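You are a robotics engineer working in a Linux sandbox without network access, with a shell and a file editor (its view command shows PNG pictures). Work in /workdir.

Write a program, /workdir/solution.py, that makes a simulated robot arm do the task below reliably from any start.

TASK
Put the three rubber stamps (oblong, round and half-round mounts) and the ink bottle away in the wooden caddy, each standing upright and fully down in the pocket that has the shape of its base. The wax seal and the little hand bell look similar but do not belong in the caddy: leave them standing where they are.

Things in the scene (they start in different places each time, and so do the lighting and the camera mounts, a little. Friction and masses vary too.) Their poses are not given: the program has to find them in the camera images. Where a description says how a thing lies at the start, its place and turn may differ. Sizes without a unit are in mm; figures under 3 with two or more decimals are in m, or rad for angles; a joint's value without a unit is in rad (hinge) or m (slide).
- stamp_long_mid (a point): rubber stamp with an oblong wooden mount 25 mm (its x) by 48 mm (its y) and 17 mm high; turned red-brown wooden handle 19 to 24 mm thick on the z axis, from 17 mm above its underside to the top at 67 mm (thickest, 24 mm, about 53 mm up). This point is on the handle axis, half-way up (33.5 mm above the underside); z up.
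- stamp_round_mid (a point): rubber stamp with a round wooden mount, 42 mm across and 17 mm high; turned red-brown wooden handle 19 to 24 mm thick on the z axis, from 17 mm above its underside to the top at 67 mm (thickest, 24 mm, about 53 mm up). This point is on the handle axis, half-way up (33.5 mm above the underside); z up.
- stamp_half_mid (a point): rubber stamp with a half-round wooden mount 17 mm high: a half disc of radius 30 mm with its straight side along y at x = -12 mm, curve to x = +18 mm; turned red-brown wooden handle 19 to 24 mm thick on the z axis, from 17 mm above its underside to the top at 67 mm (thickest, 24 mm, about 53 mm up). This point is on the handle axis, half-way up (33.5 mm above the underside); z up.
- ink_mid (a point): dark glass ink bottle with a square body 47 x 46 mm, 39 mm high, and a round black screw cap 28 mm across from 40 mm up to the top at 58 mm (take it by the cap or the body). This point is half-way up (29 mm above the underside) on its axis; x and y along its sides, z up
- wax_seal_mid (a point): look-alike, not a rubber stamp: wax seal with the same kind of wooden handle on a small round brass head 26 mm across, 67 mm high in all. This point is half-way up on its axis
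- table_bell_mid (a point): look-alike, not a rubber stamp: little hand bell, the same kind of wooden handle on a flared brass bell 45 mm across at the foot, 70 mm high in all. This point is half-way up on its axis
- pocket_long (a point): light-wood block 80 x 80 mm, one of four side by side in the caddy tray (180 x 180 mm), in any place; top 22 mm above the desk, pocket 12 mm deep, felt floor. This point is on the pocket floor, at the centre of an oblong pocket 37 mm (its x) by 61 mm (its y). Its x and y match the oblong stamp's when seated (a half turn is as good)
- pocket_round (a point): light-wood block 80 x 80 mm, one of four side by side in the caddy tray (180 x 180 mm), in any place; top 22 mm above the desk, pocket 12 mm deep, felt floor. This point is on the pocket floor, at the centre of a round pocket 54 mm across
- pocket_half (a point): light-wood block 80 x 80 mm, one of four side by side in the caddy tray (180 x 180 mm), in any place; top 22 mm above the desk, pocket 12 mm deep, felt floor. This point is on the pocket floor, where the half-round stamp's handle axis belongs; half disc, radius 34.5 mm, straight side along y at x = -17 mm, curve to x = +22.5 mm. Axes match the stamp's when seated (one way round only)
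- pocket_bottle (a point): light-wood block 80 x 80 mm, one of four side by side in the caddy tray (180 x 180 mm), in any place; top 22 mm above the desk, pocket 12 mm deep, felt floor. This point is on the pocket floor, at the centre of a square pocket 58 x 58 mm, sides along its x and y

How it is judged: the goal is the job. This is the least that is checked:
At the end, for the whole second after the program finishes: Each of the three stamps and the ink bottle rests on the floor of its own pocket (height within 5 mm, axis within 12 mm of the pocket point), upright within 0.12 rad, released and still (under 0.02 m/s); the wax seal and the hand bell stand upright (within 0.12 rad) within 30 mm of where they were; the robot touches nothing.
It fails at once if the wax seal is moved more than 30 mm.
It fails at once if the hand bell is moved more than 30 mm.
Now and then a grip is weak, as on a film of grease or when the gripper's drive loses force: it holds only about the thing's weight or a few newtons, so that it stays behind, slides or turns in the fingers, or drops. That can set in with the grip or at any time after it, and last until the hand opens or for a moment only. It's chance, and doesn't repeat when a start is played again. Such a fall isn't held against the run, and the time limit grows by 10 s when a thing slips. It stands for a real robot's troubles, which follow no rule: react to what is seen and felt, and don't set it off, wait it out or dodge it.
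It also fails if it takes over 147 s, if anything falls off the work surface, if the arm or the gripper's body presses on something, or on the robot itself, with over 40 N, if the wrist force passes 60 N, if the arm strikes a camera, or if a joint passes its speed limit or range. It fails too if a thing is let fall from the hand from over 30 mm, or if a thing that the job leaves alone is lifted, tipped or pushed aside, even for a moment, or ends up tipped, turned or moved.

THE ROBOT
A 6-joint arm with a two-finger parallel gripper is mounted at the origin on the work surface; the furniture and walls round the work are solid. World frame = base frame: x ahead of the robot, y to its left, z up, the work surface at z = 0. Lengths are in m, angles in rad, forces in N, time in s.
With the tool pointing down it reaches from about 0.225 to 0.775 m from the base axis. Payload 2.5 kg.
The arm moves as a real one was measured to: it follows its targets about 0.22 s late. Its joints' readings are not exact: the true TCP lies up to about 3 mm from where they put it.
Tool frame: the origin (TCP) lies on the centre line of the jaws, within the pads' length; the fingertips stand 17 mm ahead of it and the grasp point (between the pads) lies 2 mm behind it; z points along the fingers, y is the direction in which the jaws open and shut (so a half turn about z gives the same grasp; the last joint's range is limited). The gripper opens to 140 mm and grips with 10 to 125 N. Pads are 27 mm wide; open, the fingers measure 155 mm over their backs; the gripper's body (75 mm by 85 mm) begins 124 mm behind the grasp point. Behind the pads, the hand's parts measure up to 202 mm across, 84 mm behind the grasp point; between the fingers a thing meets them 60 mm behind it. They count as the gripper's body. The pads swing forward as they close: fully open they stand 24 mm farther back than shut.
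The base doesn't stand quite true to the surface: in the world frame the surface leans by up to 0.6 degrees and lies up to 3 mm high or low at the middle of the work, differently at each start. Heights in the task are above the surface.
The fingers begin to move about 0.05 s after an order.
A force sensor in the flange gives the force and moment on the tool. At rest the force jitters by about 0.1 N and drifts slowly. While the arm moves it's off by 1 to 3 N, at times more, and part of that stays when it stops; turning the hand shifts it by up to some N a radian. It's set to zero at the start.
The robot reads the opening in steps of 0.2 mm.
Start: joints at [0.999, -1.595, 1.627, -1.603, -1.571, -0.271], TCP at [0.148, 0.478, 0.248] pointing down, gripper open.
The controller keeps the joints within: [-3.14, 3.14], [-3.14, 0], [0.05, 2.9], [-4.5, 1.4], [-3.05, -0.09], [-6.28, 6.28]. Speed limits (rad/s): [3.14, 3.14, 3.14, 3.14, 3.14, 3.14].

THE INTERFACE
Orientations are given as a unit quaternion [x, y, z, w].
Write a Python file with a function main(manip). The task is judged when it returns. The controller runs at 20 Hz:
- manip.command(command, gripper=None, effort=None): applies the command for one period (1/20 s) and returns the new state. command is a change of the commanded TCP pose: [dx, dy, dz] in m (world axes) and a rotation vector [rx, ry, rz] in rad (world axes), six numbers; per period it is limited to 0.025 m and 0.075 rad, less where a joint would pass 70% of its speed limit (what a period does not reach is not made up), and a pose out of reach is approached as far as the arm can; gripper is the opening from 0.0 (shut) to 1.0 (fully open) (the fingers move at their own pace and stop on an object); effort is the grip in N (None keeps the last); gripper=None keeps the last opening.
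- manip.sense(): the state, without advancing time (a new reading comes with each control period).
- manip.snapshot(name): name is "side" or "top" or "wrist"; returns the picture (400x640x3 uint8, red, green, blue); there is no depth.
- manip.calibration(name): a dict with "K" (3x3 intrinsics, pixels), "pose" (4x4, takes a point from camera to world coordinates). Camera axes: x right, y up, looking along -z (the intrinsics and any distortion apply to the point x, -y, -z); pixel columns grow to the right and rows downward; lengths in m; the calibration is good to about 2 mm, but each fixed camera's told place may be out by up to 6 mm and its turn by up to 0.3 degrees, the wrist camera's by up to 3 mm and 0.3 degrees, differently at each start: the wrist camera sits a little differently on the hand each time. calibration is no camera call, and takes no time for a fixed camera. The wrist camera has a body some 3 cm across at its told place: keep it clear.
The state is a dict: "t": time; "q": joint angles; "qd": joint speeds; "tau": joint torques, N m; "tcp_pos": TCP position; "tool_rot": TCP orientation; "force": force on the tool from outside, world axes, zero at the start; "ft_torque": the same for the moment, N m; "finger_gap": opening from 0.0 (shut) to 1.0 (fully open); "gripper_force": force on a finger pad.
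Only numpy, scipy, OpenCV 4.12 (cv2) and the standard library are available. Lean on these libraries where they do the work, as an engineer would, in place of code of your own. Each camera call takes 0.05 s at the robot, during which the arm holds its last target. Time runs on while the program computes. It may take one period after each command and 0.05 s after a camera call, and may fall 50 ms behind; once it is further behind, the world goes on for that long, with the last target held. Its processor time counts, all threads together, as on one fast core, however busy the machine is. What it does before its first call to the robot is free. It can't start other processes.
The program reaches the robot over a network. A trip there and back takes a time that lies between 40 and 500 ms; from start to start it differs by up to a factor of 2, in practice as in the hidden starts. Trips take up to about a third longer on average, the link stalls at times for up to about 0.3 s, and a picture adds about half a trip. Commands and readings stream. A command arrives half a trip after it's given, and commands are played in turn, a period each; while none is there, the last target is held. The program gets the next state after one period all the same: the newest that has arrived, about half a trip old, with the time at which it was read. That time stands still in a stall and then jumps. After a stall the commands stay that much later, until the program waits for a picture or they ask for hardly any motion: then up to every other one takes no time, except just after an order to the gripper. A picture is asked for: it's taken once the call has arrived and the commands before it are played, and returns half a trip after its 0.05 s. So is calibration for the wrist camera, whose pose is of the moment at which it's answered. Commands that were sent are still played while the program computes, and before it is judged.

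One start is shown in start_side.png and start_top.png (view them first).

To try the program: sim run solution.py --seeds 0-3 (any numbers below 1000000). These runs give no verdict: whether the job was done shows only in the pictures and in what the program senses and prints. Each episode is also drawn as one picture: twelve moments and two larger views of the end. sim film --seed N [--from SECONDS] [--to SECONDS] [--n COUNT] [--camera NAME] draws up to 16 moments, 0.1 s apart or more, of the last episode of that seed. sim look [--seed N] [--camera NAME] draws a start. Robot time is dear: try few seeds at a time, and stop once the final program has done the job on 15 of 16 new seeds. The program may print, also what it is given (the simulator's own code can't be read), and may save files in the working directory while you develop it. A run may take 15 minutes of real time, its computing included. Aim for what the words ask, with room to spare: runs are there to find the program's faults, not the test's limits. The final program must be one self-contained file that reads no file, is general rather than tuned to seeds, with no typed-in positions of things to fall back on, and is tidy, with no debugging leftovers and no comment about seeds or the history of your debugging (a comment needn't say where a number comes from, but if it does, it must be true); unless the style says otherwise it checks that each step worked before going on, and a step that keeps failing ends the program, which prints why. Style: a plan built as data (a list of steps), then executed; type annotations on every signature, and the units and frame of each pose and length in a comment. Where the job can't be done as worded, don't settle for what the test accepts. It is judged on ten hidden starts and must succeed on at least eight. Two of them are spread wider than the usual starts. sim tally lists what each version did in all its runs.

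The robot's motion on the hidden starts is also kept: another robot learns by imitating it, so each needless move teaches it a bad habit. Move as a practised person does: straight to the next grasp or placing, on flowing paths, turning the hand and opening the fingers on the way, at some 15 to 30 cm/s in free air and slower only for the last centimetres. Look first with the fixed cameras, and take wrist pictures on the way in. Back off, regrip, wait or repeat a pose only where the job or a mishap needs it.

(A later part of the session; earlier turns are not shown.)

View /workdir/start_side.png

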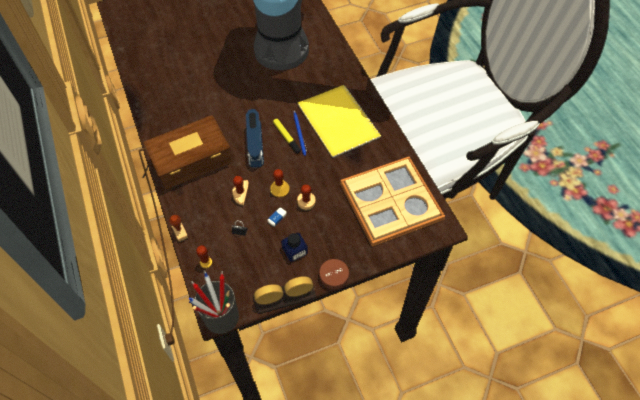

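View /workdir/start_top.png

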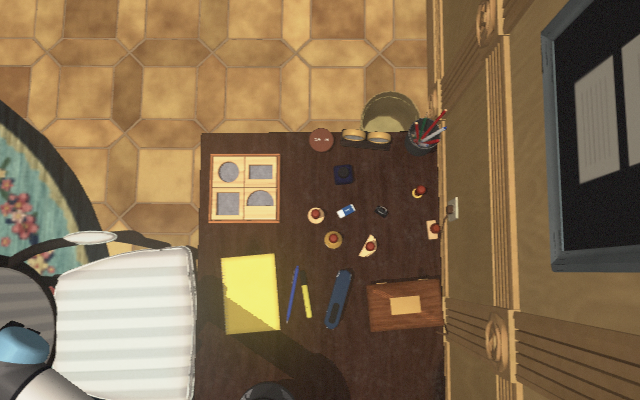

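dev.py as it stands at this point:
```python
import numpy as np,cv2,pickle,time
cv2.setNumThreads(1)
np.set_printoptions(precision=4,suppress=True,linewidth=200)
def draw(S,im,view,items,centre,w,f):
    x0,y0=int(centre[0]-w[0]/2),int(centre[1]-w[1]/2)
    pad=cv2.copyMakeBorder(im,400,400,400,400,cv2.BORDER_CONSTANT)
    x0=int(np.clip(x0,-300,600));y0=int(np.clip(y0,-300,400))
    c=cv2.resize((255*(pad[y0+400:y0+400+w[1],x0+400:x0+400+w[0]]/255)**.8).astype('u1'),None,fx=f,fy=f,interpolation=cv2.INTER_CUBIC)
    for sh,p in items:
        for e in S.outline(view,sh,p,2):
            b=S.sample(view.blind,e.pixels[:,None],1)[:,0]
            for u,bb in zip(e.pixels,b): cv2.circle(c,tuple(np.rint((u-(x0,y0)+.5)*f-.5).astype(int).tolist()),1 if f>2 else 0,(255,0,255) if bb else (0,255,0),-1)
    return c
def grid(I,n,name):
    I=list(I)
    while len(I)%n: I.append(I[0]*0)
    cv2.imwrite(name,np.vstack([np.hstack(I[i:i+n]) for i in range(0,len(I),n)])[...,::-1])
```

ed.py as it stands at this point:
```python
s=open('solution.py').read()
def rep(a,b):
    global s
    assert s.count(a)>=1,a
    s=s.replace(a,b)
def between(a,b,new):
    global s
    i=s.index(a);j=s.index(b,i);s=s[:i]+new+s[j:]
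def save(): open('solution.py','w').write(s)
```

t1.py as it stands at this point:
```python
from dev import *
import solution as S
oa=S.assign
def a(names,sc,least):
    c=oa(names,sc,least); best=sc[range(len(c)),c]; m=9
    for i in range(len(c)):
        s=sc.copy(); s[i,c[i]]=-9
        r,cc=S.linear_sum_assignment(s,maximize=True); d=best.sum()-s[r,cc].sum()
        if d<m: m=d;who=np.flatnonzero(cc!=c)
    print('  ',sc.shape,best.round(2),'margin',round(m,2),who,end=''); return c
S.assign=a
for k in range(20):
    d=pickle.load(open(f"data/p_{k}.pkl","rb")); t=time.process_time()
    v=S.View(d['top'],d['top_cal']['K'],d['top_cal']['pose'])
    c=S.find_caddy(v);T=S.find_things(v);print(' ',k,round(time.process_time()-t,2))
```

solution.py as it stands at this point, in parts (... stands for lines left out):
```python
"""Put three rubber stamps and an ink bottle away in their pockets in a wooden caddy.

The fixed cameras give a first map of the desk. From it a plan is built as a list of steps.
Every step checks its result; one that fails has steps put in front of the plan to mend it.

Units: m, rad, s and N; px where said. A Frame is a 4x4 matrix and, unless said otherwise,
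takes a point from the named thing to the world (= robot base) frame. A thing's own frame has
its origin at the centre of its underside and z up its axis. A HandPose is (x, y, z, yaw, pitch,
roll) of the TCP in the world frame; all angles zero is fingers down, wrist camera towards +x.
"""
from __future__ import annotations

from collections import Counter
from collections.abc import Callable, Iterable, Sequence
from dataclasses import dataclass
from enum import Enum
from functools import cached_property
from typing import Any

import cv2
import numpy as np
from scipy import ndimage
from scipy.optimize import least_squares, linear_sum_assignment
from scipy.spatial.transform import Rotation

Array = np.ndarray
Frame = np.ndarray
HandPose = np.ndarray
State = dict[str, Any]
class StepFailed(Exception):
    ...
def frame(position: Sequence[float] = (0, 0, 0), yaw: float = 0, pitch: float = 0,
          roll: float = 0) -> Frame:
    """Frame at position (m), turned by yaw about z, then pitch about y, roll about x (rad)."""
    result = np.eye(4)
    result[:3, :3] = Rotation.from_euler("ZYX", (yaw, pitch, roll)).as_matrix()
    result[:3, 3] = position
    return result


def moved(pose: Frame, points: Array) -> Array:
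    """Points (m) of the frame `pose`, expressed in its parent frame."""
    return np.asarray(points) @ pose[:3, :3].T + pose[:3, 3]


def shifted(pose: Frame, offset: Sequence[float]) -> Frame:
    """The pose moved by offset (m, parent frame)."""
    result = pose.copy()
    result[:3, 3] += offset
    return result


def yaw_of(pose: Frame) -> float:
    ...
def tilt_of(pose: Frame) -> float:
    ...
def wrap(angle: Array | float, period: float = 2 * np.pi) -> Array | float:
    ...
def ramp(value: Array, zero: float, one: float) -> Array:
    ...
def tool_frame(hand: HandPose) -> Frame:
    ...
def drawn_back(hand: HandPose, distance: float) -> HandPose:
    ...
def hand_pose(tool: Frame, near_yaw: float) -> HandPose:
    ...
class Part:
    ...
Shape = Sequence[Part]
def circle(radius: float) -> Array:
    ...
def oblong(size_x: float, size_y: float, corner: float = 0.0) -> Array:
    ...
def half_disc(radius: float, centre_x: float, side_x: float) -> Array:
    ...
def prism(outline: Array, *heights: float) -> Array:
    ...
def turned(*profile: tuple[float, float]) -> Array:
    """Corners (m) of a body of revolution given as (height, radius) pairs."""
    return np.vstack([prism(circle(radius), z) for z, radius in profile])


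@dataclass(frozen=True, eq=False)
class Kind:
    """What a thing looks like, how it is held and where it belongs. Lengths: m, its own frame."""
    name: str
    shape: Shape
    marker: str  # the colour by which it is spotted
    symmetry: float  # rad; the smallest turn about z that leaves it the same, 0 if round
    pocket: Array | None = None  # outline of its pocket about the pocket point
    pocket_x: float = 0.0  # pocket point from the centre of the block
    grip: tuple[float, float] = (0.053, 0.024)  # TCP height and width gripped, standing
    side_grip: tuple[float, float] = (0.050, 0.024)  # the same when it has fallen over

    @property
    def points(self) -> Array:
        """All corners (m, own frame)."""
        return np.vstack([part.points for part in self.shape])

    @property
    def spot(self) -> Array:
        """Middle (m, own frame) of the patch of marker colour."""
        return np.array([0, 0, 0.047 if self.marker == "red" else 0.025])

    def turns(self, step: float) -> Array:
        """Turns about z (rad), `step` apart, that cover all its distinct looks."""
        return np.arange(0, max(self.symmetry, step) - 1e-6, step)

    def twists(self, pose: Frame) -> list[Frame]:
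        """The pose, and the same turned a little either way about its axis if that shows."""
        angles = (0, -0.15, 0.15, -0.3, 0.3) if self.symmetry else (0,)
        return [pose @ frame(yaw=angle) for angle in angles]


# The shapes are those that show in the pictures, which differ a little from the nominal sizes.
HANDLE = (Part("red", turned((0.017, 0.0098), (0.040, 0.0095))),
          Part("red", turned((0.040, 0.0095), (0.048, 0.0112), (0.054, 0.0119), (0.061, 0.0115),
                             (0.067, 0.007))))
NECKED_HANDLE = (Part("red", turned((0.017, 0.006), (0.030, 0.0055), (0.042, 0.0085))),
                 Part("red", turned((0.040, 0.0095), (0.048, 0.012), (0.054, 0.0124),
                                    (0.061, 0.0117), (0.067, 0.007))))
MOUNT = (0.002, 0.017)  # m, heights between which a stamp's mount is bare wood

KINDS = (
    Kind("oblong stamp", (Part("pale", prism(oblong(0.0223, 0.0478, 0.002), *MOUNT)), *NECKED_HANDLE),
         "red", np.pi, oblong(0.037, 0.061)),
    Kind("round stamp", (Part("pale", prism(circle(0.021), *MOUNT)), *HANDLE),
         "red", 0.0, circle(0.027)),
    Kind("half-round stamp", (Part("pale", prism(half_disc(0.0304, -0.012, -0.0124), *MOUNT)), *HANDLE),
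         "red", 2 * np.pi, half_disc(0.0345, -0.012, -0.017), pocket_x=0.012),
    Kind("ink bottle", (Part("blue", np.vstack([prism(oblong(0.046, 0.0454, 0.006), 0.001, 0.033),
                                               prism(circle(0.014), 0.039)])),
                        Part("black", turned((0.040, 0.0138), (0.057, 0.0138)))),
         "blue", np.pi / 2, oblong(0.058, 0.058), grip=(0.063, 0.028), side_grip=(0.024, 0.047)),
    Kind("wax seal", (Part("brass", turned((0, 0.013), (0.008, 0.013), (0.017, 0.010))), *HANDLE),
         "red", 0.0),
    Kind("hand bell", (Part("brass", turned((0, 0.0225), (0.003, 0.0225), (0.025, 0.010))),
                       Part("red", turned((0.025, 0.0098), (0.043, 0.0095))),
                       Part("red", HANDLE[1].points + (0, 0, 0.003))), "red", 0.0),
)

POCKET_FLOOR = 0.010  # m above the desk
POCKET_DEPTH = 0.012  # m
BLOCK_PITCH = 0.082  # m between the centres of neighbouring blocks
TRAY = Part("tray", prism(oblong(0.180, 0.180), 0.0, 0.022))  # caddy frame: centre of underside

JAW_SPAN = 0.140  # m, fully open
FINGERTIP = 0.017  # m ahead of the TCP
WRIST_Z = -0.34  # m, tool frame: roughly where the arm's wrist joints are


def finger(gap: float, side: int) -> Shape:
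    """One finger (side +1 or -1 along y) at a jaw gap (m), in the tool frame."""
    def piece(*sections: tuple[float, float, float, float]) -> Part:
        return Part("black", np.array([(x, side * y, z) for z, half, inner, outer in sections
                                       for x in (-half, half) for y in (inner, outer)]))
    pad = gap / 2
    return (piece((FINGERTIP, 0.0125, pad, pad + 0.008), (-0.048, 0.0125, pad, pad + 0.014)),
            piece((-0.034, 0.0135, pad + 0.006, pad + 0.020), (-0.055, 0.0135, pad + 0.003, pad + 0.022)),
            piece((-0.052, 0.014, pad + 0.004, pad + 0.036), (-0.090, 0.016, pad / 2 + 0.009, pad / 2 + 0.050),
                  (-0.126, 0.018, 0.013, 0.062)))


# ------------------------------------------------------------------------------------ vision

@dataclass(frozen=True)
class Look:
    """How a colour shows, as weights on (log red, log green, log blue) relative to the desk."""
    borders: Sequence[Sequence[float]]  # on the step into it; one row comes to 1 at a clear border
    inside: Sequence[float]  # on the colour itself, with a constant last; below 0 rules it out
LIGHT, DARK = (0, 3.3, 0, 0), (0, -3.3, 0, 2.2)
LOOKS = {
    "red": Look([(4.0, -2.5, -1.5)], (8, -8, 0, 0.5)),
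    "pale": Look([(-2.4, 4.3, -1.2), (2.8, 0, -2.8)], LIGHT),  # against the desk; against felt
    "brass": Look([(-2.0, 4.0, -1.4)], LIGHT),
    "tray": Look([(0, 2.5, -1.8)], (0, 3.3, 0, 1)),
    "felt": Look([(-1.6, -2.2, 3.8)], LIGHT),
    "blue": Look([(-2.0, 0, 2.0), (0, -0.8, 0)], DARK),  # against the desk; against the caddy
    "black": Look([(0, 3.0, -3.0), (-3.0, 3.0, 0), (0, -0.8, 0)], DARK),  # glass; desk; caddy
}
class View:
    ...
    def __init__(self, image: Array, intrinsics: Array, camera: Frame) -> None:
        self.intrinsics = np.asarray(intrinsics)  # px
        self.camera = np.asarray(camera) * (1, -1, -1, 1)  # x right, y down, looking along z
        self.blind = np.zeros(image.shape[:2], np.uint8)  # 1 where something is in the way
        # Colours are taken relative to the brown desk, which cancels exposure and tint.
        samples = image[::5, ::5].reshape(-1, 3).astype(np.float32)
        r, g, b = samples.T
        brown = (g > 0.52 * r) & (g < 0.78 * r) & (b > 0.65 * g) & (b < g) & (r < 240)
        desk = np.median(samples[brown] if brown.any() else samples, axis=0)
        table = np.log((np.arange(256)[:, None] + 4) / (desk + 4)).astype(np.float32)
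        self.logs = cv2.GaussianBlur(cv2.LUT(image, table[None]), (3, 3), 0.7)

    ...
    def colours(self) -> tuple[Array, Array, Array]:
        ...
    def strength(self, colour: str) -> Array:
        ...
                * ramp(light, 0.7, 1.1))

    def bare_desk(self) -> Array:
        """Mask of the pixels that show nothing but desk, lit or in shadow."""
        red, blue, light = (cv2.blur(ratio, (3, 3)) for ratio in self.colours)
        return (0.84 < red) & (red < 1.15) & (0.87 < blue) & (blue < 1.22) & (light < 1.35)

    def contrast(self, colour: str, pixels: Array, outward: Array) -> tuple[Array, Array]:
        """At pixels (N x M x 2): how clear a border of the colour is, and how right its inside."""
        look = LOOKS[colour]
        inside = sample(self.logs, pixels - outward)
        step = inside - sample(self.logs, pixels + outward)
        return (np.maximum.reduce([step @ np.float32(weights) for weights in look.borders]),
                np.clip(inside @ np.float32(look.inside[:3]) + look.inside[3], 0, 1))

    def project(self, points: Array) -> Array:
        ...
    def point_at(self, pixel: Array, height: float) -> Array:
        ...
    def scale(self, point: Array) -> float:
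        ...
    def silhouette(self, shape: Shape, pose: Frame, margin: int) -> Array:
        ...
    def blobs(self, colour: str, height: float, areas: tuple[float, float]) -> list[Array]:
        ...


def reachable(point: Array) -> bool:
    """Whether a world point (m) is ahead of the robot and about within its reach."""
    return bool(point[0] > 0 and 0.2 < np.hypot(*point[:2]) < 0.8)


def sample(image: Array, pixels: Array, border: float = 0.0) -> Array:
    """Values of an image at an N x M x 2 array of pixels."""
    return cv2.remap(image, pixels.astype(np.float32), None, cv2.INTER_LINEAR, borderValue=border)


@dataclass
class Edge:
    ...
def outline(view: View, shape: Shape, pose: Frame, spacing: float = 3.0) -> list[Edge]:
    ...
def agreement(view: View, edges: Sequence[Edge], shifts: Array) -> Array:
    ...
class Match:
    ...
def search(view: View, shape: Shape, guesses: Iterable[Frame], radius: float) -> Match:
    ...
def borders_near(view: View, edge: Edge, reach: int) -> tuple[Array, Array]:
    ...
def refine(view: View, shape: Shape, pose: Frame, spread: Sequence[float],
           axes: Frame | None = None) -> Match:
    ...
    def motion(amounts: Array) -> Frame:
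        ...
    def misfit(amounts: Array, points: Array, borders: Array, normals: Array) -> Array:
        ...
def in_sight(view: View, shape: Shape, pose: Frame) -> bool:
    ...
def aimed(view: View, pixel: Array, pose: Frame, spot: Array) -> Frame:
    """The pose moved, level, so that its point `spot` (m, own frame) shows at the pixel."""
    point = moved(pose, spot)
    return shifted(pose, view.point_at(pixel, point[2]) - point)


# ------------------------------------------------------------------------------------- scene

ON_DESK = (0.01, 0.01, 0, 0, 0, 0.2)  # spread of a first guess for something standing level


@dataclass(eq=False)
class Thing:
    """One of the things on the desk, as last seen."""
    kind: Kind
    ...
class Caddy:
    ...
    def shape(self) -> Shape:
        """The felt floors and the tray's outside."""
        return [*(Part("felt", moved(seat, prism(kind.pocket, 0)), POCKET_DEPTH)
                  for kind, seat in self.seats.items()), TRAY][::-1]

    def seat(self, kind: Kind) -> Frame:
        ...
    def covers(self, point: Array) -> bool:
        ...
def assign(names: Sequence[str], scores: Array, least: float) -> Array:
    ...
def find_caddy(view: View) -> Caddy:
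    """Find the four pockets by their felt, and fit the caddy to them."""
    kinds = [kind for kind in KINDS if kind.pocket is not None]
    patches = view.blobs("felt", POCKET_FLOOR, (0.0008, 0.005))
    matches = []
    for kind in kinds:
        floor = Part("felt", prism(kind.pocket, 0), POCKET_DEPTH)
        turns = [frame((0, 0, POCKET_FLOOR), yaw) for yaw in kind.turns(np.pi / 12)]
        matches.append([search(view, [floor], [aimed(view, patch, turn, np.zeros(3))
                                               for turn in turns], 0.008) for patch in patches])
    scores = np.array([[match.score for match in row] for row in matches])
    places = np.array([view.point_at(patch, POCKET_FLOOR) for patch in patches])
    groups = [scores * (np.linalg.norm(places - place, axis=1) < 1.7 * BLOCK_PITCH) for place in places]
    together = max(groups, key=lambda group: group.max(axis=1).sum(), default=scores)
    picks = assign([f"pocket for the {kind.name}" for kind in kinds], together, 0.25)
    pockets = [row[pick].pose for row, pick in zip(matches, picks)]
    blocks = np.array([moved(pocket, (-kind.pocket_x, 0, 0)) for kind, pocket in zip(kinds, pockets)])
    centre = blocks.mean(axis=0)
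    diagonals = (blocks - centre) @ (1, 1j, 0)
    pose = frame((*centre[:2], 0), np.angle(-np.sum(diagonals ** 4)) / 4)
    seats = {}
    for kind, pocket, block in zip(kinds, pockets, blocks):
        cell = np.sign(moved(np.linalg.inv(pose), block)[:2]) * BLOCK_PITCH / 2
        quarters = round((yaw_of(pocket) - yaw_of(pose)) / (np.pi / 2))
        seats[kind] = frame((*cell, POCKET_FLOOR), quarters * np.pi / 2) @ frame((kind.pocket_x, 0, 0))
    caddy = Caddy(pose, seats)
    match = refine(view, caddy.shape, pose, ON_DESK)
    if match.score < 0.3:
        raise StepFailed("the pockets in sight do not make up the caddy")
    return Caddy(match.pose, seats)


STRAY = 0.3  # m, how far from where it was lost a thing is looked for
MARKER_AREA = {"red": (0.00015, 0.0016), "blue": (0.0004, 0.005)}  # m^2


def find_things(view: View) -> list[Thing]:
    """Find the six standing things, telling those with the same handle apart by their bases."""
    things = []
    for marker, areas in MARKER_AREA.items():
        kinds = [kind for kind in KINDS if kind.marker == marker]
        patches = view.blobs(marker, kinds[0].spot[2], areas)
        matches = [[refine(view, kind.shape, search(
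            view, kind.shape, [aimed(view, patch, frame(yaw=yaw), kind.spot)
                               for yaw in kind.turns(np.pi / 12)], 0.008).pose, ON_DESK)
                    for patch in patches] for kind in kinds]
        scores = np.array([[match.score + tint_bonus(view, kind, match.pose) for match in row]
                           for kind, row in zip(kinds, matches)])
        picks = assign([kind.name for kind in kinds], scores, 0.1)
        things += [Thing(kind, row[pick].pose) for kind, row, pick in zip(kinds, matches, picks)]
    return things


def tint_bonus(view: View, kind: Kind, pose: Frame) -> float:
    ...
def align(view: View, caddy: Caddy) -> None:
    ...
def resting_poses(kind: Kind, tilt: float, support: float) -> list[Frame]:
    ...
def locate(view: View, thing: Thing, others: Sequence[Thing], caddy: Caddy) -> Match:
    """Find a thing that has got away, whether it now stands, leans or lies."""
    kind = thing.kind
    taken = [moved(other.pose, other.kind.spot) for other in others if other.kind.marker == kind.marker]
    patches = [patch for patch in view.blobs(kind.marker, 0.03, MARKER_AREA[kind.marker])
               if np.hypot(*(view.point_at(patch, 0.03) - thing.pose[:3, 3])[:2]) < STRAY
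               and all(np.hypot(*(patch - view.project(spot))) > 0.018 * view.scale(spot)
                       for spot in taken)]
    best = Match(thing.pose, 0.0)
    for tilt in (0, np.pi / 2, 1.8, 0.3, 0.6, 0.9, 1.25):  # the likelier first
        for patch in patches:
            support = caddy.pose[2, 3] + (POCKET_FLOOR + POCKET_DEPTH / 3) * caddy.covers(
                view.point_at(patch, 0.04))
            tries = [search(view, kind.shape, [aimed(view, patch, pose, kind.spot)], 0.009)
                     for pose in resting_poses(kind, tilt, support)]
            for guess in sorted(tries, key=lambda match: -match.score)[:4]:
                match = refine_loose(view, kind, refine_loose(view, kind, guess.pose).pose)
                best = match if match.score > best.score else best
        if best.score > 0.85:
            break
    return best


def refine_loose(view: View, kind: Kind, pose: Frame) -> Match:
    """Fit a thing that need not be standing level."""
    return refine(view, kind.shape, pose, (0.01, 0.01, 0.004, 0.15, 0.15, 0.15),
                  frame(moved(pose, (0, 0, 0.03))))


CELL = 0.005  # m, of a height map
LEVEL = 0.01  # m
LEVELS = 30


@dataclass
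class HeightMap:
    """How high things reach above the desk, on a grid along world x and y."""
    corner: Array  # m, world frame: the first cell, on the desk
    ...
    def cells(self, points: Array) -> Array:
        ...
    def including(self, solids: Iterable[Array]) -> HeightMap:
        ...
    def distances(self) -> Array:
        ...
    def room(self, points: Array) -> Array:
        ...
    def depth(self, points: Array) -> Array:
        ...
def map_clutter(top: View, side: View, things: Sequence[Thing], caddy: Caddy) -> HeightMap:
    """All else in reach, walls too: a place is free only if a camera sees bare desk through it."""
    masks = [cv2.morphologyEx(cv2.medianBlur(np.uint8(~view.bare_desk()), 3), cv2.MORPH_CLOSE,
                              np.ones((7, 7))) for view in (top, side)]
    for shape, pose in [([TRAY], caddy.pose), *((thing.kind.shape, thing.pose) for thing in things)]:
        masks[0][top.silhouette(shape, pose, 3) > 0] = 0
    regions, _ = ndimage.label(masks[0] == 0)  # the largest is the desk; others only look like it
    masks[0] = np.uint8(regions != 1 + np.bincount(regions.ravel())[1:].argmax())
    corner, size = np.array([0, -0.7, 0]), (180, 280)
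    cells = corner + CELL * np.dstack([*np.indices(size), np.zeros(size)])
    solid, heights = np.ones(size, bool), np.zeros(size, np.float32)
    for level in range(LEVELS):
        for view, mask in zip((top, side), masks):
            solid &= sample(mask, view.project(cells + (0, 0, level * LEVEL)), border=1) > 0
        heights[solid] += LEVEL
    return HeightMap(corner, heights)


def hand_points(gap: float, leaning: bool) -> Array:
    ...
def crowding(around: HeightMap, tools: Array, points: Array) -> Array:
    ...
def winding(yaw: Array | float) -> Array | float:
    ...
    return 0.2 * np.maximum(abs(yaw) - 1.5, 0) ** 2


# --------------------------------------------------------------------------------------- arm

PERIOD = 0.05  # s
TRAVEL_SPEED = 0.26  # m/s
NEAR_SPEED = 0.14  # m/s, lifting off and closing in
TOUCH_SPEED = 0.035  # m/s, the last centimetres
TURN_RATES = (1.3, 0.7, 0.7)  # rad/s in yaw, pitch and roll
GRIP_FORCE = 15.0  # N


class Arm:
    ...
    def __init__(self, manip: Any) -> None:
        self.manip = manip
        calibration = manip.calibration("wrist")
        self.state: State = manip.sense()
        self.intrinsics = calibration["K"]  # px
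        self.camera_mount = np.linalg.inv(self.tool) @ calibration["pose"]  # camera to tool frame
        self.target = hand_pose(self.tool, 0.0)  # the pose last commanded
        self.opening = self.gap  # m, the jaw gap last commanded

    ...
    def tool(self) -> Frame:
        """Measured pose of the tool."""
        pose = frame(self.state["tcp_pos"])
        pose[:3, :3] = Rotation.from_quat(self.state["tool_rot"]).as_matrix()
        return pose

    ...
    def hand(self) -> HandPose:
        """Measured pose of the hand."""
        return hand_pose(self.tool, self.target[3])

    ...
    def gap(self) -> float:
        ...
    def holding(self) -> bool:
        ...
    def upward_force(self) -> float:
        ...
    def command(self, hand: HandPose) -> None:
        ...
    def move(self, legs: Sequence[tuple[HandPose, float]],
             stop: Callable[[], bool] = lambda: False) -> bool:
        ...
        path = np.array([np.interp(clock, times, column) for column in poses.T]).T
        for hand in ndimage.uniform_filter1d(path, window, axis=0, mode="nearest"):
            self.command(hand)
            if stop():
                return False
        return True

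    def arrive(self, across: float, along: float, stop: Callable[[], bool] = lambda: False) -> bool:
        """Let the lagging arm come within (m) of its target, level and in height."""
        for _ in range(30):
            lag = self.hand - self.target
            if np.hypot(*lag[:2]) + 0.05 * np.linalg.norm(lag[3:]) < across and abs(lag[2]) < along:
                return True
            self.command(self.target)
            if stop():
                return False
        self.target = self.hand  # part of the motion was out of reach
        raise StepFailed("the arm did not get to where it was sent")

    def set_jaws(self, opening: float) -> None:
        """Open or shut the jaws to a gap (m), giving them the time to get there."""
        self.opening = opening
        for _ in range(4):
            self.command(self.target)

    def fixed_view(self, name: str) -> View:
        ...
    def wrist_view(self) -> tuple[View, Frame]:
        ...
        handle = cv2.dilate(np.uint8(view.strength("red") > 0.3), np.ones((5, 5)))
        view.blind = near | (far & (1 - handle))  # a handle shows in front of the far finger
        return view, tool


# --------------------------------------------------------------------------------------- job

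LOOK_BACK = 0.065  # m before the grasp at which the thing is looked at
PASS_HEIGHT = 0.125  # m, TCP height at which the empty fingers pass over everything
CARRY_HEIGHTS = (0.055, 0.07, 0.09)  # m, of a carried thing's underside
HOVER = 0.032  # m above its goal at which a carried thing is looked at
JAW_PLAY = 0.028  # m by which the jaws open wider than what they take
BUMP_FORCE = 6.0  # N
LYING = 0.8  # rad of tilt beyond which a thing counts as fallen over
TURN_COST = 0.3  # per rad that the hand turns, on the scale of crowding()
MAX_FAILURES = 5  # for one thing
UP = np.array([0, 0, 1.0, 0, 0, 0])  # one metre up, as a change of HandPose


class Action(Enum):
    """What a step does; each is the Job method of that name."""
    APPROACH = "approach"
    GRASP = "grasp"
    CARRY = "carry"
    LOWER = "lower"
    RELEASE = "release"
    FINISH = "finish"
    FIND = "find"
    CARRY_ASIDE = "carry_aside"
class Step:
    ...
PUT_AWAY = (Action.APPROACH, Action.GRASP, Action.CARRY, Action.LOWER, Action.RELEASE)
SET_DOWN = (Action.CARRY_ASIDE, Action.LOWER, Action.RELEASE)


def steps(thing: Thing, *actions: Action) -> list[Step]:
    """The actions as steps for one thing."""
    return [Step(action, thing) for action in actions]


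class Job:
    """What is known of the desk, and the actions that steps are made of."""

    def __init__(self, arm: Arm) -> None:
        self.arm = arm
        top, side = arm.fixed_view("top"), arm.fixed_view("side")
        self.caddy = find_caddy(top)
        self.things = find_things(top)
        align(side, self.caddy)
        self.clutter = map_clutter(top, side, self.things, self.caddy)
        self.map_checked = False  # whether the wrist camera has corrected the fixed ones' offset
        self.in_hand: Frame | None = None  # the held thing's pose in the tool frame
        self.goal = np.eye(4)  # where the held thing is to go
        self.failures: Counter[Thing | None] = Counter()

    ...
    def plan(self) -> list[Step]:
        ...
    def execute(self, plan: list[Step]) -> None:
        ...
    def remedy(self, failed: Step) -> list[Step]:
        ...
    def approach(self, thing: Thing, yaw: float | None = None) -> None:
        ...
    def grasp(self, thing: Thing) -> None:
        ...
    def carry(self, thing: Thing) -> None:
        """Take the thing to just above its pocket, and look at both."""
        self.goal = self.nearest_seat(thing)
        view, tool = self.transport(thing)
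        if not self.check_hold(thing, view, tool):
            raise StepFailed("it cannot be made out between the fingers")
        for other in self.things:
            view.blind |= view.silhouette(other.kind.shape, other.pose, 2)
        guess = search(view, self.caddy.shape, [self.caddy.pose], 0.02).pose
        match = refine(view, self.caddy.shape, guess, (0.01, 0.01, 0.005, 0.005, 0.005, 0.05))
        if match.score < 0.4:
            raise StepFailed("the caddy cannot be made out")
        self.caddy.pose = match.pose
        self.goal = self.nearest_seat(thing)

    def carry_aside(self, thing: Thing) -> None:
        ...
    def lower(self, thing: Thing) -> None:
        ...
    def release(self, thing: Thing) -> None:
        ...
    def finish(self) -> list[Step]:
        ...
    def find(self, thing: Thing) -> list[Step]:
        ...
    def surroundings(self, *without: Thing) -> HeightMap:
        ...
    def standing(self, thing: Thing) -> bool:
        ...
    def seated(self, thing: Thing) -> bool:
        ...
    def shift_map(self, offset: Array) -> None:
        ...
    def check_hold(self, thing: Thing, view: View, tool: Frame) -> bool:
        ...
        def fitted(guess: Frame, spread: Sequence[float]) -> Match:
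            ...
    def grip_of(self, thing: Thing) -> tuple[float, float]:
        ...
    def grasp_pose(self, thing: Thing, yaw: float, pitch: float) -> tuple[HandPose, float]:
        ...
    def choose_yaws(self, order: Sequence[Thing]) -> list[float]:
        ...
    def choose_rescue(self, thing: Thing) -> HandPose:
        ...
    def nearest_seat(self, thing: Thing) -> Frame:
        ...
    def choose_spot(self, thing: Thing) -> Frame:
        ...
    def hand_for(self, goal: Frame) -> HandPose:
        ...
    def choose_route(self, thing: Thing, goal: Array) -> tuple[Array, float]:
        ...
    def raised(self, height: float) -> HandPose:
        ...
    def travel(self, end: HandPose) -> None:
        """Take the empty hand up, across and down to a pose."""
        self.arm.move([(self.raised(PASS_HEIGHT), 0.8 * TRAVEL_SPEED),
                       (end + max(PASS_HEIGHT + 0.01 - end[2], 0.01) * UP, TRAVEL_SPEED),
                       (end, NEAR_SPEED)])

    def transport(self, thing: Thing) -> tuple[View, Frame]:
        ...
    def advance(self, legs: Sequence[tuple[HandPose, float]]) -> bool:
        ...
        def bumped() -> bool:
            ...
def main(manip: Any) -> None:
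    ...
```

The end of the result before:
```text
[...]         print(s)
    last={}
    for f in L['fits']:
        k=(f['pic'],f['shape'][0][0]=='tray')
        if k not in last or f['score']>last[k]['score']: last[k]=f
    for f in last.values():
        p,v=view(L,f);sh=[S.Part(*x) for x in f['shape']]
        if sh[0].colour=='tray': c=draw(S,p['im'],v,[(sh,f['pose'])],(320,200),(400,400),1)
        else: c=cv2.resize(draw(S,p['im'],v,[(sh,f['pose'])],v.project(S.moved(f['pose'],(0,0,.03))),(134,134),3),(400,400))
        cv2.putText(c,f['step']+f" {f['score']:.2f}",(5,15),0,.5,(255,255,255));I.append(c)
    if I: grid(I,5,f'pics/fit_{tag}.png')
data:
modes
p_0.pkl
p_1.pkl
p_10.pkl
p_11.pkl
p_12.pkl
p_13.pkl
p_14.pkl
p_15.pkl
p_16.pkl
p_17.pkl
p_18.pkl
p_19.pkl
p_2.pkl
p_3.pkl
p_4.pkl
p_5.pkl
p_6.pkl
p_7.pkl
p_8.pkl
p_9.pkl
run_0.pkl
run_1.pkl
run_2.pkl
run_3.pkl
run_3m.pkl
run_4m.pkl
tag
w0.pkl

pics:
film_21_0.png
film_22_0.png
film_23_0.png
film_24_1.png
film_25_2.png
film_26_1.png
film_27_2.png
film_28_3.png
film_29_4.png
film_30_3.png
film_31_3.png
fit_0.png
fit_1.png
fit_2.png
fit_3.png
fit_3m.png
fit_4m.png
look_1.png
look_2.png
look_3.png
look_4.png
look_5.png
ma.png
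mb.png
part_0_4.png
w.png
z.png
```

```bash
cd /workdir && cat > t2.py <<'E'
from dev import *
import solution as S
for k in range(20):
    d=pickle.load(open(f"data/p_{k}.pkl","rb"))
    v=S.View(d['top'],d['top_cal']['K'],d['top_cal']['pose'])
    w=S.View(d['side'],d['side_cal']['K'],d['side_cal']['pose'])
    c=S.find_caddy(v);T=S.find_things(v)
    s=f'{k} '
    try:
        c2=S.find_caddy(w); s+='caddy '+str([int(1000*np.linalg.norm((c.seat(q)-c2.seat(q))[:2,3])) for q in c.seats])
    except S.StepFailed as e: s+=str(e)
    S.align(w,c)
    try:
        T2=S.find_things(w); s+=' things '+str([(int(1000*np.linalg.norm((a.pose-b.pose)[:2,3])), round(S.search(w,b.kind.shape,[b.pose],0).score,2)) for a,b in zip(T,T2)])
    except S.StepFailed as e: s+=str(e)
    print(s)
E
python3 t2.py
```

```text
0 caddy [10, 10, 10, 10] things [(2, 0.97), (0, 0.95), (0, 0.93), (1, 1.0), (0, 1.0), (2, 0.92)]
1 caddy [10, 10, 11, 10] things [(2, 0.98), (1, 0.99), (3, 1.0), (2, 0.99), (1, 0.97), (1, 0.93)]
2 caddy [2, 2, 2, 2] things [(4, 0.97), (1, 1.0), (4, 0.98), (3, 0.99), (3, 1.0), (3, 0.89)]
3 caddy [5, 5, 6, 5] things [(5, 0.91), (3, 0.98), (4, 0.99), (3, 0.97), (5, 0.77), (3, 0.94)]
4 caddy [4, 3, 3, 3] things [(1, 0.9), (3, 0.95), (0, 0.86), (1, 0.9), (1, 0.75), (2, 0.88)]
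5 caddy [3, 3, 3, 3] things [(2, 0.93), (2, 0.95), (1, 0.98), (3, 1.0), (2, 0.92), (4, 0.92)]
6 caddy [8, 8, 8, 8] things [(5, 0.99), (6, 1.0), (5, 0.96), (3, 0.99), (3, 1.0), (4, 0.9)]
7 caddy [6, 6, 6, 6] things [(0, 0.95), (2, 0.95), (1, 0.96), (1, 1.0), (1, 0.81), (1, 0.91)]
8 caddy [4, 4, 4, 4] things [(6, 0.88), (6, 0.99), (4, 0.76), (3, 0.92), (3, 0.88), (2, 0.9)]
9 caddy [10, 10, 9, 9] things [(2, 0.97), (3, 0.92), (1, 0.99), (1, 0.98), (0, 0.85), (0, 0.79)]
10 caddy [7, 7, 7, 7] things [(1, 0.81), (1, 0.95), (1, 0.93), (0, 0.63), (1, 0.71), (284, 0.36)]
11 caddy [12, 12, 12, 12] things [(2, 0.97), (2, 0.99), (1, 0.92), (2, 0.97), (1, 0.95), (2, 0.75)]
12 caddy [7, 7, 6, 7] things [(2, 0.98), (2, 0.97), (1, 0.97), (1, 0.99), (1, 1.0), (2, 0.95)]
13 caddy [12, 12, 12, 12] things [(1, 0.93), (3, 0.99), (143, 0.56), (91, 0.76), (0, 0.99), (2, 0.92)]
14 caddy [13, 13, 13, 13] things [(2, 0.95), (1, 0.99), (3, 0.99), (2, 1.0), (2, 1.0), (1, 0.89)]
15 caddy [1, 1, 1, 1] things [(2, 0.97), (3, 0.97), (1, 0.99), (0, 0.99), (0, 1.0), (1, 0.92)]
16 caddy [5, 5, 5, 5] things [(2, 0.97), (3, 1.0), (2, 0.89), (1, 0.99), (0, 0.98), (2, 0.84)]
17 caddy [8, 8, 7, 8] things [(1, 0.99), (0, 1.0), (0, 0.99), (2, 1.0), (1, 0.99), (0, 0.94)]
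18 caddy [6, 6, 6, 6] things [(1, 0.96), (2, 0.99), (1, 0.9), (0, 0.98), (0, 0.99), (0, 0.95)]
19 caddy [8, 9, 8, 8] things [(1, 0.9), (2, 0.98), (0, 0.95), (0, 1.0), (1, 1.0), (1, 0.93)]
```

```bash
cd /workdir && cp solution.py v_before_tidy.py && cat > e1.py <<'E'
from ed import *
import ed

# --- survey with a fallback
rep('''def find_things(view: View) -> list[Thing]:
    """Find the six standing things, telling those with the same handle apart by their bases."""
    things = []
    for marker, areas in MARKER_AREA.items():
        kinds = [kind for kind in KINDS if kind.marker == marker]
        patches = view.blobs(marker, kinds[0].spot[2], areas)
        matches = [[refine(view, kind.shape, search(
            view, kind.shape, [aimed(view, patch, frame(yaw=yaw), kind.spot)
                               for yaw in kind.turns(np.pi / 12)], 0.008).pose, ON_DESK)
                    for patch in patches] for kind in kinds]
''','''def find_things(view: View, least: float) -> list[Thing]:
    """Find the six standing things, telling those with the same handle apart by their bases."""
    def fitted(kind: Kind, patch: Array) -> Match:
        guesses = [aimed(view, patch, frame(yaw=yaw), kind.spot) for yaw in kind.turns(np.pi / 12)]
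        return refine(view, kind.shape, search(view, kind.shape, guesses, 0.008).pose, ON_DESK)

    things = []
    for marker, areas in MARKER_AREA.items():
        kinds = [kind for kind in KINDS if kind.marker == marker]
        patches = view.blobs(marker, kinds[0].spot[2], areas)
        matches = [[fitted(kind, patch) for patch in patches] for kind in kinds]
''')
rep("scores, 0.1)","scores, least)")
rep('''    def __init__(self, arm: Arm) -> None:
        self.arm = arm
        top, side = arm.fixed_view("top"), arm.fixed_view("side")
        self.caddy = find_caddy(top)
        self.things = find_things(top)
        align(side, self.caddy)
        self.clutter = map_clutter(top, side, self.things, self.caddy)
''','''    def __init__(self, arm: Arm) -> None:
        self.arm = arm
        self.caddy, self.things, self.clutter = survey(arm)
''')
rep('''class Job:
    """What is known''','''def survey(arm: Arm) -> tuple[Caddy, list[Thing], HeightMap]:
    """Map the desk with the fixed cameras. One finds the things, the other helps with heights."""
    for leading, helping, least in SURVEYS:
        views = {name: arm.fixed_view(name) for name in (leading, helping)}
        try:
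            caddy = find_caddy(views[leading])
            things = find_things(views[leading], least)
        except StepFailed as failure:
            print(f"survey with the {leading} camera: {failure}")
            continue
        align(views[helping], caddy)
        return caddy, things, map_clutter(views["top"], views["side"], things, caddy)
    raise StepFailed("the fixed cameras do not show the caddy and all six things")


class Job:
    """What is known''')
rep('''MAX_FAILURES = 5  # for one thing
''','''MAX_FAILURES = 5  # for one thing
SURVEYS = (("top", "side", 0.55), ("side", "top", 0.55), ("top", "side", 0.3))  # cameras, score
''')

# --- arrive: make up what the controller cut short
between('''        for _ in range(30):
            lag''','''    def set_jaws''','''        goal = self.target
        for retry in (False, True):
            if retry and not self.move([(goal, NEAR_SPEED)], stop):
                return False
            for _ in range(40):
                lag = abs(self.hand - goal)
                if np.hypot(*lag[:2]) + 0.05 * np.linalg.norm(lag[3:]) < across and lag[2] < along:
                    return True
                self.command(goal)
                if stop():
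                    return False
            self.target = self.hand  # the controller has cut part of the motion short
        raise StepFailed("the arm did not get to where it was sent")

''')
rep('''    def arrive(self, across: float, along: float, stop: Callable[[], bool] = lambda: False) -> bool:
        """Let the lagging arm come within (m) of its target, level and in height."""''',
'''    def arrive(self, across: float, along: float, stop: Callable[[], bool] = lambda: False) -> bool:
        """Let the lagging arm come within (m) of its target, level and in height, or be stopped."""''')
rep("NEAR_SPEED = 0.14","NEAR_SPEED = 0.15")

# --- travel
rep('''        self.arm.move([(self.raised(PASS_HEIGHT), 0.8 * TRAVEL_SPEED),
                       (end + max(PASS_HEIGHT + 0.01 - end[2], 0.01) * UP, TRAVEL_SPEED),
''','''        arch = 0.01 * ramp(np.hypot(*(end - self.arm.target)[:2]), 0.04, 0.1)  # m
        self.arm.move([(self.raised(PASS_HEIGHT), 0.8 * TRAVEL_SPEED),
                       (end + (max(PASS_HEIGHT - end[2], 0) + arch) * UP, TRAVEL_SPEED),
''')

# --- things in the caddy follow its pose
rep('''        self.caddy.pose = match.pose
        self.goal''','''        correction = match.pose @ np.linalg.inv(self.caddy.pose)
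        for other in self.things:
            if other is not thing and self.caddy.covers(other.pose[:3, 3]):
                other.pose = correction @ other.pose
        self.caddy.pose = match.pose
        self.goal''')
rep('''        return [*(Part("felt", moved(seat, prism(kind.pocket, 0)), POCKET_DEPTH)
                  for kind, seat in self.seats.items()), TRAY][::-1]''','''        return [TRAY, *(Part("felt", moved(seat, prism(kind.pocket, 0)), POCKET_DEPTH)
                        for kind, seat in self.seats.items())]''')
rep('''"""The felt floors and the tray's outside."""''','''"""The tray's outside and the felt floors, in the caddy's frame."""''')
save()
E
python3 e1.py && pyflakes solution.py; awk 'length>100{print FNR": "length": "$0}' solution.py
```

```text
180: 102:     Kind("oblong stamp", (Part("pale", prism(oblong(0.0223, 0.0478, 0.002), *MOUNT)), *NECKED_HANDLE),
184: 104:     Kind("half-round stamp", (Part("pale", prism(half_disc(0.0304, -0.012, -0.0124), *MOUNT)), *HANDLE),
214: 106:             piece((-0.034, 0.0135, pad + 0.006, pad + 0.020), (-0.055, 0.0135, pad + 0.003, pad + 0.022)),
215: 111:             piece((-0.052, 0.014, pad + 0.004, pad + 0.036), (-0.090, 0.016, pad / 2 + 0.009, pad / 2 + 0.050),
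296: 106:         return float(self.intrinsics[0, 0] / max((point - self.camera[:3, 3]) @ self.camera[:3, 2], 0.01))
427: 103:     weights = np.clip(steps - height[:, None] / 2, 0, None) * (abs(offsets - offsets[best, None]) <= 2)
461: 102:             rows.append(np.c_[moved(np.linalg.inv(change), edge.points), pixels, edge.normals][found])
535: 104:     groups = [scores * (np.linalg.norm(places - place, axis=1) < 1.7 * BLOCK_PITCH) for place in places]
539: 102:     blocks = np.array([moved(pocket, (-kind.pocket_x, 0, 0)) for kind, pocket in zip(kinds, pockets)])
547: 103:         seats[kind] = frame((*cell, POCKET_FLOOR), quarters * np.pi / 2) @ frame((kind.pocket_x, 0, 0))
598: 104:     poses = [frame(yaw=heading, pitch=tilt) @ frame(yaw=spin) for heading in headings for spin in spins]
606: 104:     taken = [moved(other.pose, other.kind.spot) for other in others if other.kind.marker == kind.marker]
659: 102:         return CELL * np.dstack([cv2.distanceTransform(np.uint8(self.heights < (level + 0.1) * LEVEL),
677: 101:     for shape, pose in [([TRAY], caddy.pose), *((thing.kind.shape, thing.pose) for thing in things)]:
926: 101:                 plan = self.remedy(step) + [later for later in plan if later.thing is not step.thing]
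947: 102:             grasp = self.grasp_pose(thing, self.choose_yaws([thing])[0] if yaw is None else yaw, 0)[0]
1010: 105:         arrived = self.advance([(down + 0.018 * UP, 0.5 * NEAR_SPEED), (down + 0.002 * UP, TOUCH_SPEED)])
1024: 103:         match = refine_loose(view, thing.kind, search(view, thing.kind.shape, [self.goal], 0.012).pose)
1039: 107:             if in_sight(view, marked, thing.pose) and search(view, marked, [thing.pose], 0.01).score < 0.4:
1063: 102:                     match = max(match, locate(view, thing, others, self.caddy), key=lambda m: m.score)
1166: 107:             costs = ways.min(axis=1) + crowding(around, tools, points) + winding(yaws) + winding(hand_yaws)
1179: 103:         grasps = [self.grasp_pose(thing, now + wrap(heading + flip - now), max(lean, 0) * np.cos(flip))
1203: 109:         spot_costs = 5 * np.linalg.norm(offsets, axis=1) + 30 * ramp(around.room(here + offsets), 0.06, 0.03)
1282: 106:         arm.command(np.r_[arm.target[:2], min(arm.hand[2] + 0.001, arm.target[2] + 0.02), arm.target[3:]])
```

```bash
cd /workdir && cat > e2.py <<'E'
from ed import *
between('''KINDS = (
''','''    Kind("wax seal"''','''KINDS = (
    Kind("oblong stamp",
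         (Part("pale", prism(oblong(0.0223, 0.0478, 0.002), *MOUNT)), *NECKED_HANDLE),
         "red", np.pi, oblong(0.037, 0.061)),
    Kind("round stamp", (Part("pale", prism(circle(0.021), *MOUNT)), *HANDLE),
         "red", 0.0, circle(0.027)),
    Kind("half-round stamp",
         (Part("pale", prism(half_disc(0.0304, -0.012, -0.0124), *MOUNT)), *HANDLE),
         "red", 2 * np.pi, half_disc(0.0345, -0.012, -0.017), pocket_x=0.012),
    Kind("ink bottle",
         (Part("blue", np.vstack([prism(oblong(0.046, 0.0454, 0.006), 0.001, 0.033),
                                  prism(circle(0.014), 0.039)])),
          Part("black", turned((0.040, 0.0138), (0.057, 0.0138)))),
         "blue", np.pi / 2, oblong(0.058, 0.058), grip=(0.063, 0.028), side_grip=(0.024, 0.047)),
''')
rep('''# The shapes are those that show in the pictures, which differ a little from the nominal sizes.
''','''# Shapes (m, own frame) as they show in the pictures, which differs a little from the nominal sizes.
''')
rep('''TRAY = Part("tray", prism(oblong(0.180, 0.180), 0.0, 0.022))  # caddy frame: centre of underside''',
'''TRAY = Part("tray", prism(oblong(0.180, 0.180), 0.0, 0.022))  # m, caddy frame''')
between('''    """One finger (side''','''# ------------------------------------------------------------------------------------ vision''','''    """One finger (side +1 or -1 along y) at a jaw gap (m), in the tool frame."""
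    def piece(*sections: tuple[float, float, float, float]) -> Part:
        """A solid through sections (m, tool frame): z, half width in x, inner and outer y."""
        return Part("black", np.array([(x, side * y, z) for z, half, inner, outer in sections
                                       for x in (-half, half) for y in (inner, outer)]))
    pad = gap / 2
    return (piece((FINGERTIP, 0.0125, pad, pad + 0.008), (-0.048, 0.0125, pad, pad + 0.014)),
            piece((-0.034, 0.0135, pad + 0.006, pad + 0.020),
                  (-0.055, 0.0135, pad + 0.003, pad + 0.022)),
            piece((-0.052, 0.014, pad + 0.004, pad + 0.036),
                  (-0.090, 0.016, pad / 2 + 0.009, pad / 2 + 0.050), (-0.126, 0.018, 0.013, 0.062)))


''')
rep('''        return float(self.intrinsics[0, 0] / max((point - self.camera[:3, 3]) @ self.camera[:3, 2], 0.01))''',
'''        depth = (point - self.camera[:3, 3]) @ self.camera[:3, 2]
        return float(self.intrinsics[0, 0] / max(depth, 0.01))''')
rep('''        self.camera = np.asarray(camera) * (1, -1, -1, 1)  # x right, y down, looking along z''',
'''        self.camera = np.asarray(camera) * (1, -1, -1, 1)  # to world; x right, y down, z ahead''')
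rep('''    weights = np.clip(steps - height[:, None] / 2, 0, None) * (abs(offsets - offsets[best, None]) <= 2)''',
'''    at_peak = abs(offsets - offsets[best, None]) <= 2
    weights = np.clip(steps - height[:, None] / 2, 0, None) * at_peak''')
rep('''            rows.append(np.c_[moved(np.linalg.inv(change), edge.points), pixels, edge.normals][found])''',
'''            unmoved = moved(np.linalg.inv(change), edge.points)
            rows.append(np.c_[unmoved, pixels, edge.normals][found])''')
rep('''    groups = [scores * (np.linalg.norm(places - place, axis=1) < 1.7 * BLOCK_PITCH) for place in places]''',
'''    groups = [scores * (np.linalg.norm(places - place, axis=1) < 1.7 * BLOCK_PITCH)
              for place in places]''')
rep('''    blocks = np.array([moved(pocket, (-kind.pocket_x, 0, 0)) for kind, pocket in zip(kinds, pockets)])''',
'''    blocks = np.array([moved(pocket, (-kind.pocket_x, 0, 0))
                       for kind, pocket in zip(kinds, pockets)])  # centres, m, world frame''')
rep('''        quarters = round((yaw_of(pocket) - yaw_of(pose)) / (np.pi / 2))
        seats[kind] = frame((*cell, POCKET_FLOOR), quarters * np.pi / 2) @ frame((kind.pocket_x, 0, 0))''',
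'''        turn = np.pi / 2 * round((yaw_of(pocket) - yaw_of(pose)) / (np.pi / 2))
        seats[kind] = frame((*cell, POCKET_FLOOR), turn) @ frame((kind.pocket_x, 0, 0))''')
rep('''    poses = [frame(yaw=heading, pitch=tilt) @ frame(yaw=spin) for heading in headings for spin in spins]''',
'''    poses = [frame(yaw=heading, pitch=tilt) @ frame(yaw=spin)
             for heading in headings for spin in spins]''')
rep('''    taken = [moved(other.pose, other.kind.spot) for other in others if other.kind.marker == kind.marker]''',
'''    taken = [moved(other.pose, other.kind.spot) for other in others
             if other.kind.marker == kind.marker]''')
rep('''        return CELL * np.dstack([cv2.distanceTransform(np.uint8(self.heights < (level + 0.1) * LEVEL),
                                                       cv2.DIST_L2, 5) for level in range(LEVELS)])''',
'''        free = (np.uint8(self.heights < (level + 0.1) * LEVEL) for level in range(LEVELS))
        return CELL * np.dstack([cv2.distanceTransform(mask, cv2.DIST_L2, 5) for mask in free])''')
rep('''    for shape, pose in [([TRAY], caddy.pose), *((thing.kind.shape, thing.pose) for thing in things)]:
''','''    known = [([TRAY], caddy.pose), *((thing.kind.shape, thing.pose) for thing in things)]
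    for shape, pose in known:
''')
rep('''    corner, size = np.array([0, -0.7, 0]), (180, 280)
''','''    corner, size = np.array([0, -0.7, 0]), (180, 280)  # m, world frame; cells
''')
rep('''                plan = self.remedy(step) + [later for later in plan if later.thing is not step.thing]''',
'''                rest = [later for later in plan if later.thing is not step.thing]
                plan = self.remedy(step) + rest''')
rep('''            grasp = self.grasp_pose(thing, self.choose_yaws([thing])[0] if yaw is None else yaw, 0)[0]''',
'''            yaw = self.choose_yaws([thing])[0] if yaw is None else yaw
            grasp, _ = self.grasp_pose(thing, yaw, 0)''')
rep('''        arrived = self.advance([(down + 0.018 * UP, 0.5 * NEAR_SPEED), (down + 0.002 * UP, TOUCH_SPEED)])''',
'''        arrived = self.advance([(down + 0.018 * UP, 0.5 * NEAR_SPEED),
                                (down + 0.002 * UP, TOUCH_SPEED)])''')
rep('''        match = refine_loose(view, thing.kind, search(view, thing.kind.shape, [self.goal], 0.012).pose)''',
'''        guess = search(view, thing.kind.shape, [self.goal], 0.012).pose
        match = refine_loose(view, thing.kind, guess)''')
rep('''            if in_sight(view, marked, thing.pose) and search(view, marked, [thing.pose], 0.01).score < 0.4:''',
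'''            if (in_sight(view, marked, thing.pose)
                    and search(view, marked, [thing.pose], 0.01).score < 0.4):''')
rep('''                    match = max(match, locate(view, thing, others, self.caddy), key=lambda m: m.score)''',
'''                    match = max(match, locate(view, thing, others, self.caddy),
                                key=attrgetter("score"))''')
rep('''sorted(tries, key=lambda match: -match.score)[:4]''','''nlargest(4, tries, key=attrgetter("score"))''')
rep('''from functools import cached_property
''','''from functools import cached_property
from heapq import nlargest
from operator import attrgetter
''')
rep('''            costs = ways.min(axis=1) + crowding(around, tools, points) + winding(yaws) + winding(hand_yaws)''',
'''            costs = (ways.min(axis=1) + crowding(around, tools, points)
                     + winding(yaws) + winding(hand_yaws))''')
rep('''        grasps = [self.grasp_pose(thing, now + wrap(heading + flip - now), max(lean, 0) * np.cos(flip))
                  for flip in flips for lean in leans]''','''        grasps = [self.grasp_pose(thing, now + wrap(heading + flip - now),
                                  max(lean, 0) * np.cos(flip)) for flip in flips for lean in leans]''')
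rep('''        spot_costs = 5 * np.linalg.norm(offsets, axis=1) + 30 * ramp(around.room(here + offsets), 0.06, 0.03)''',
'''        spot_costs = (5 * np.linalg.norm(offsets, axis=1)
                      + 30 * ramp(around.room(here + offsets), 0.06, 0.03))''')
rep('''        arm.command(np.r_[arm.target[:2], min(arm.hand[2] + 0.001, arm.target[2] + 0.02), arm.target[3:]])''',
'''        arm.command(arm.target + min(arm.hand[2] + 0.001 - arm.target[2], 0.02) * UP)''')

# units and frames
rep('''    kind: Kind
    pose: Frame
''','''    kind: Kind
    pose: Frame  # m, own frame to world
''')
rep('''    pose: Frame
    seats: dict[Kind, Frame]  # each pocket point in the caddy's frame''','''    pose: Frame  # m, caddy frame (origin at the centre of its underside) to world
    seats: dict[Kind, Frame]  # m, each pocket point in the caddy frame''')
rep('''    pose: Frame
    score: float''','''    pose: Frame  # m, the shape's frame to world
    score: float''')
rep('''    pixels: Array
    normals''','''    pixels: Array  # px, where the points show
    normals''')
rep('''ON_DESK = (0.01, 0.01, 0, 0, 0, 0.2)  # spread of a first guess for something standing level''',
'''ON_DESK = (0.01, 0.01, 0, 0, 0, 0.2)  # m and rad, world axes: spread of a guess that stands level''')
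rep('''    pocket: Array | None = None  # outline of its pocket about the pocket point
    pocket_x: float = 0.0  # pocket point from the centre of the block
    grip: tuple[float, float] = (0.053, 0.024)  # TCP height and width gripped, standing
    side_grip: tuple[float, float] = (0.050, 0.024)  # the same when it has fallen over''',
'''    pocket: Array | None = None  # m, outline of its pocket about the pocket point
    pocket_x: float = 0.0  # m, the pocket point from the centre of the block
    grip: tuple[float, float] = (0.053, 0.024)  # m, TCP height and width gripped, standing
    side_grip: tuple[float, float] = (0.050, 0.024)  # m, the same when it has fallen over''')
rep('''CELL = 0.005  # m, of a height map
LEVEL = 0.01  # m
''','''CELL = 0.005  # m, side of a height map's cells
LEVEL = 0.01  # m between its levels
''')
rep('''POCKET_DEPTH = 0.012  # m
''','''POCKET_DEPTH = 0.012  # m below the top of the blocks
''')
rep('''        self.camera_mount = np.linalg.inv(self.tool) @ calibration["pose"]  # camera to tool frame
        self.target = hand_pose(self.tool, 0.0)  # the pose last commanded''','''        self.camera_mount = np.linalg.inv(self.tool) @ calibration["pose"]  # m, camera to tool
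        self.target = hand_pose(self.tool, 0.0)  # m and rad, world frame: the pose last commanded''')
rep('''"""Measured pose of the tool."""''','''"""Measured pose of the tool (m, world frame)."""''')
rep('''"""Measured pose of the hand."""''','''"""Measured pose of the hand (m and rad, world frame)."""''')
rep('''        self.in_hand: Frame | None = None  # the held thing's pose in the tool frame
        self.goal = np.eye(4)  # where the held thing is to go''','''        self.in_hand: Frame | None = None  # m, tool frame: the held thing's pose
        self.goal = np.eye(4)  # m, world frame: the pose the held thing is to be put in''')
rep('''LOOK_BACK = 0.065  # m before the grasp at which the thing is looked at
PASS_HEIGHT = 0.125  # m, TCP height at which the empty fingers pass over everything
CARRY_HEIGHTS = (0.055, 0.07, 0.09)  # m, of a carried thing's underside
''','''LOOK_BACK = 0.065  # m along the fingers before the grasp, where the thing is looked at
PASS_HEIGHT = 0.125  # m, world z of the TCP at which the empty fingers pass over the things
CARRY_HEIGHTS = (0.055, 0.07, 0.09)  # m above the desk, of a carried thing's underside
''')
rep('''UP = np.array([0, 0, 1.0, 0, 0, 0])  # one metre up, as a change of HandPose''','''UP = np.array([0, 0, 1.0, 0, 0, 0])  # one metre along world z, as a change of HandPose''')
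rep('''Units: m, rad, s and N; px where said. A Frame is a 4x4 matrix and, unless said otherwise,
takes a point from the named thing to the world (= robot base) frame. A thing's own frame has
its origin at the centre of its underside and z up its axis. A HandPose is (x, y, z, yaw, pitch,
roll) of the TCP in the world frame; all angles zero is fingers down, wrist camera towards +x.
''','''Units and frames: m, rad, s and N, in the world (= robot base) frame, unless said otherwise.
A Frame is a 4x4 matrix that takes a point from the named thing's own frame to the world.
A thing's own frame has its origin on its axis, in its underside, and z up that axis.
A HandPose is (x, y, z, yaw, pitch, roll) of the TCP in the world frame; all angles zero is
fingers down, with the wrist camera towards +x.
''')
save()
E
python3 e2.py && pyflakes solution.py; awk 'length>100{print FNR": "length": "$0}' solution.py; python3 t1.py 2>&1 | tail -3
python3 - <<'E'
import ast
t=ast.parse(open('/workdir/solution.py').read())
for n in ast.walk(t):
    if isinstance(n,ast.FunctionDef):
        a=n.args; al=a.args+a.kwonlyargs+([a.vararg] if a.vararg else [])
        if n.returns is None or any(x.annotation is None and x.arg!='self' for x in al): print('ann',n.name)
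        if not ast.get_docstring(n): print('doc',n.name,n.lineno)
E
```

```text
    c=S.find_caddy(v);T=S.find_things(v);print(' ',k,round(time.process_time()-t,2))
                        ~~~~~~~~~~~~~^^^
TypeError: find_things() missing 1 required positional argument: 'least'
doc __init__ 251
doc motion 454
doc misfit 461
doc fitted 574
doc __init__ 743
doc __init__ 909
doc fitted 1132
doc bumped 1302
```

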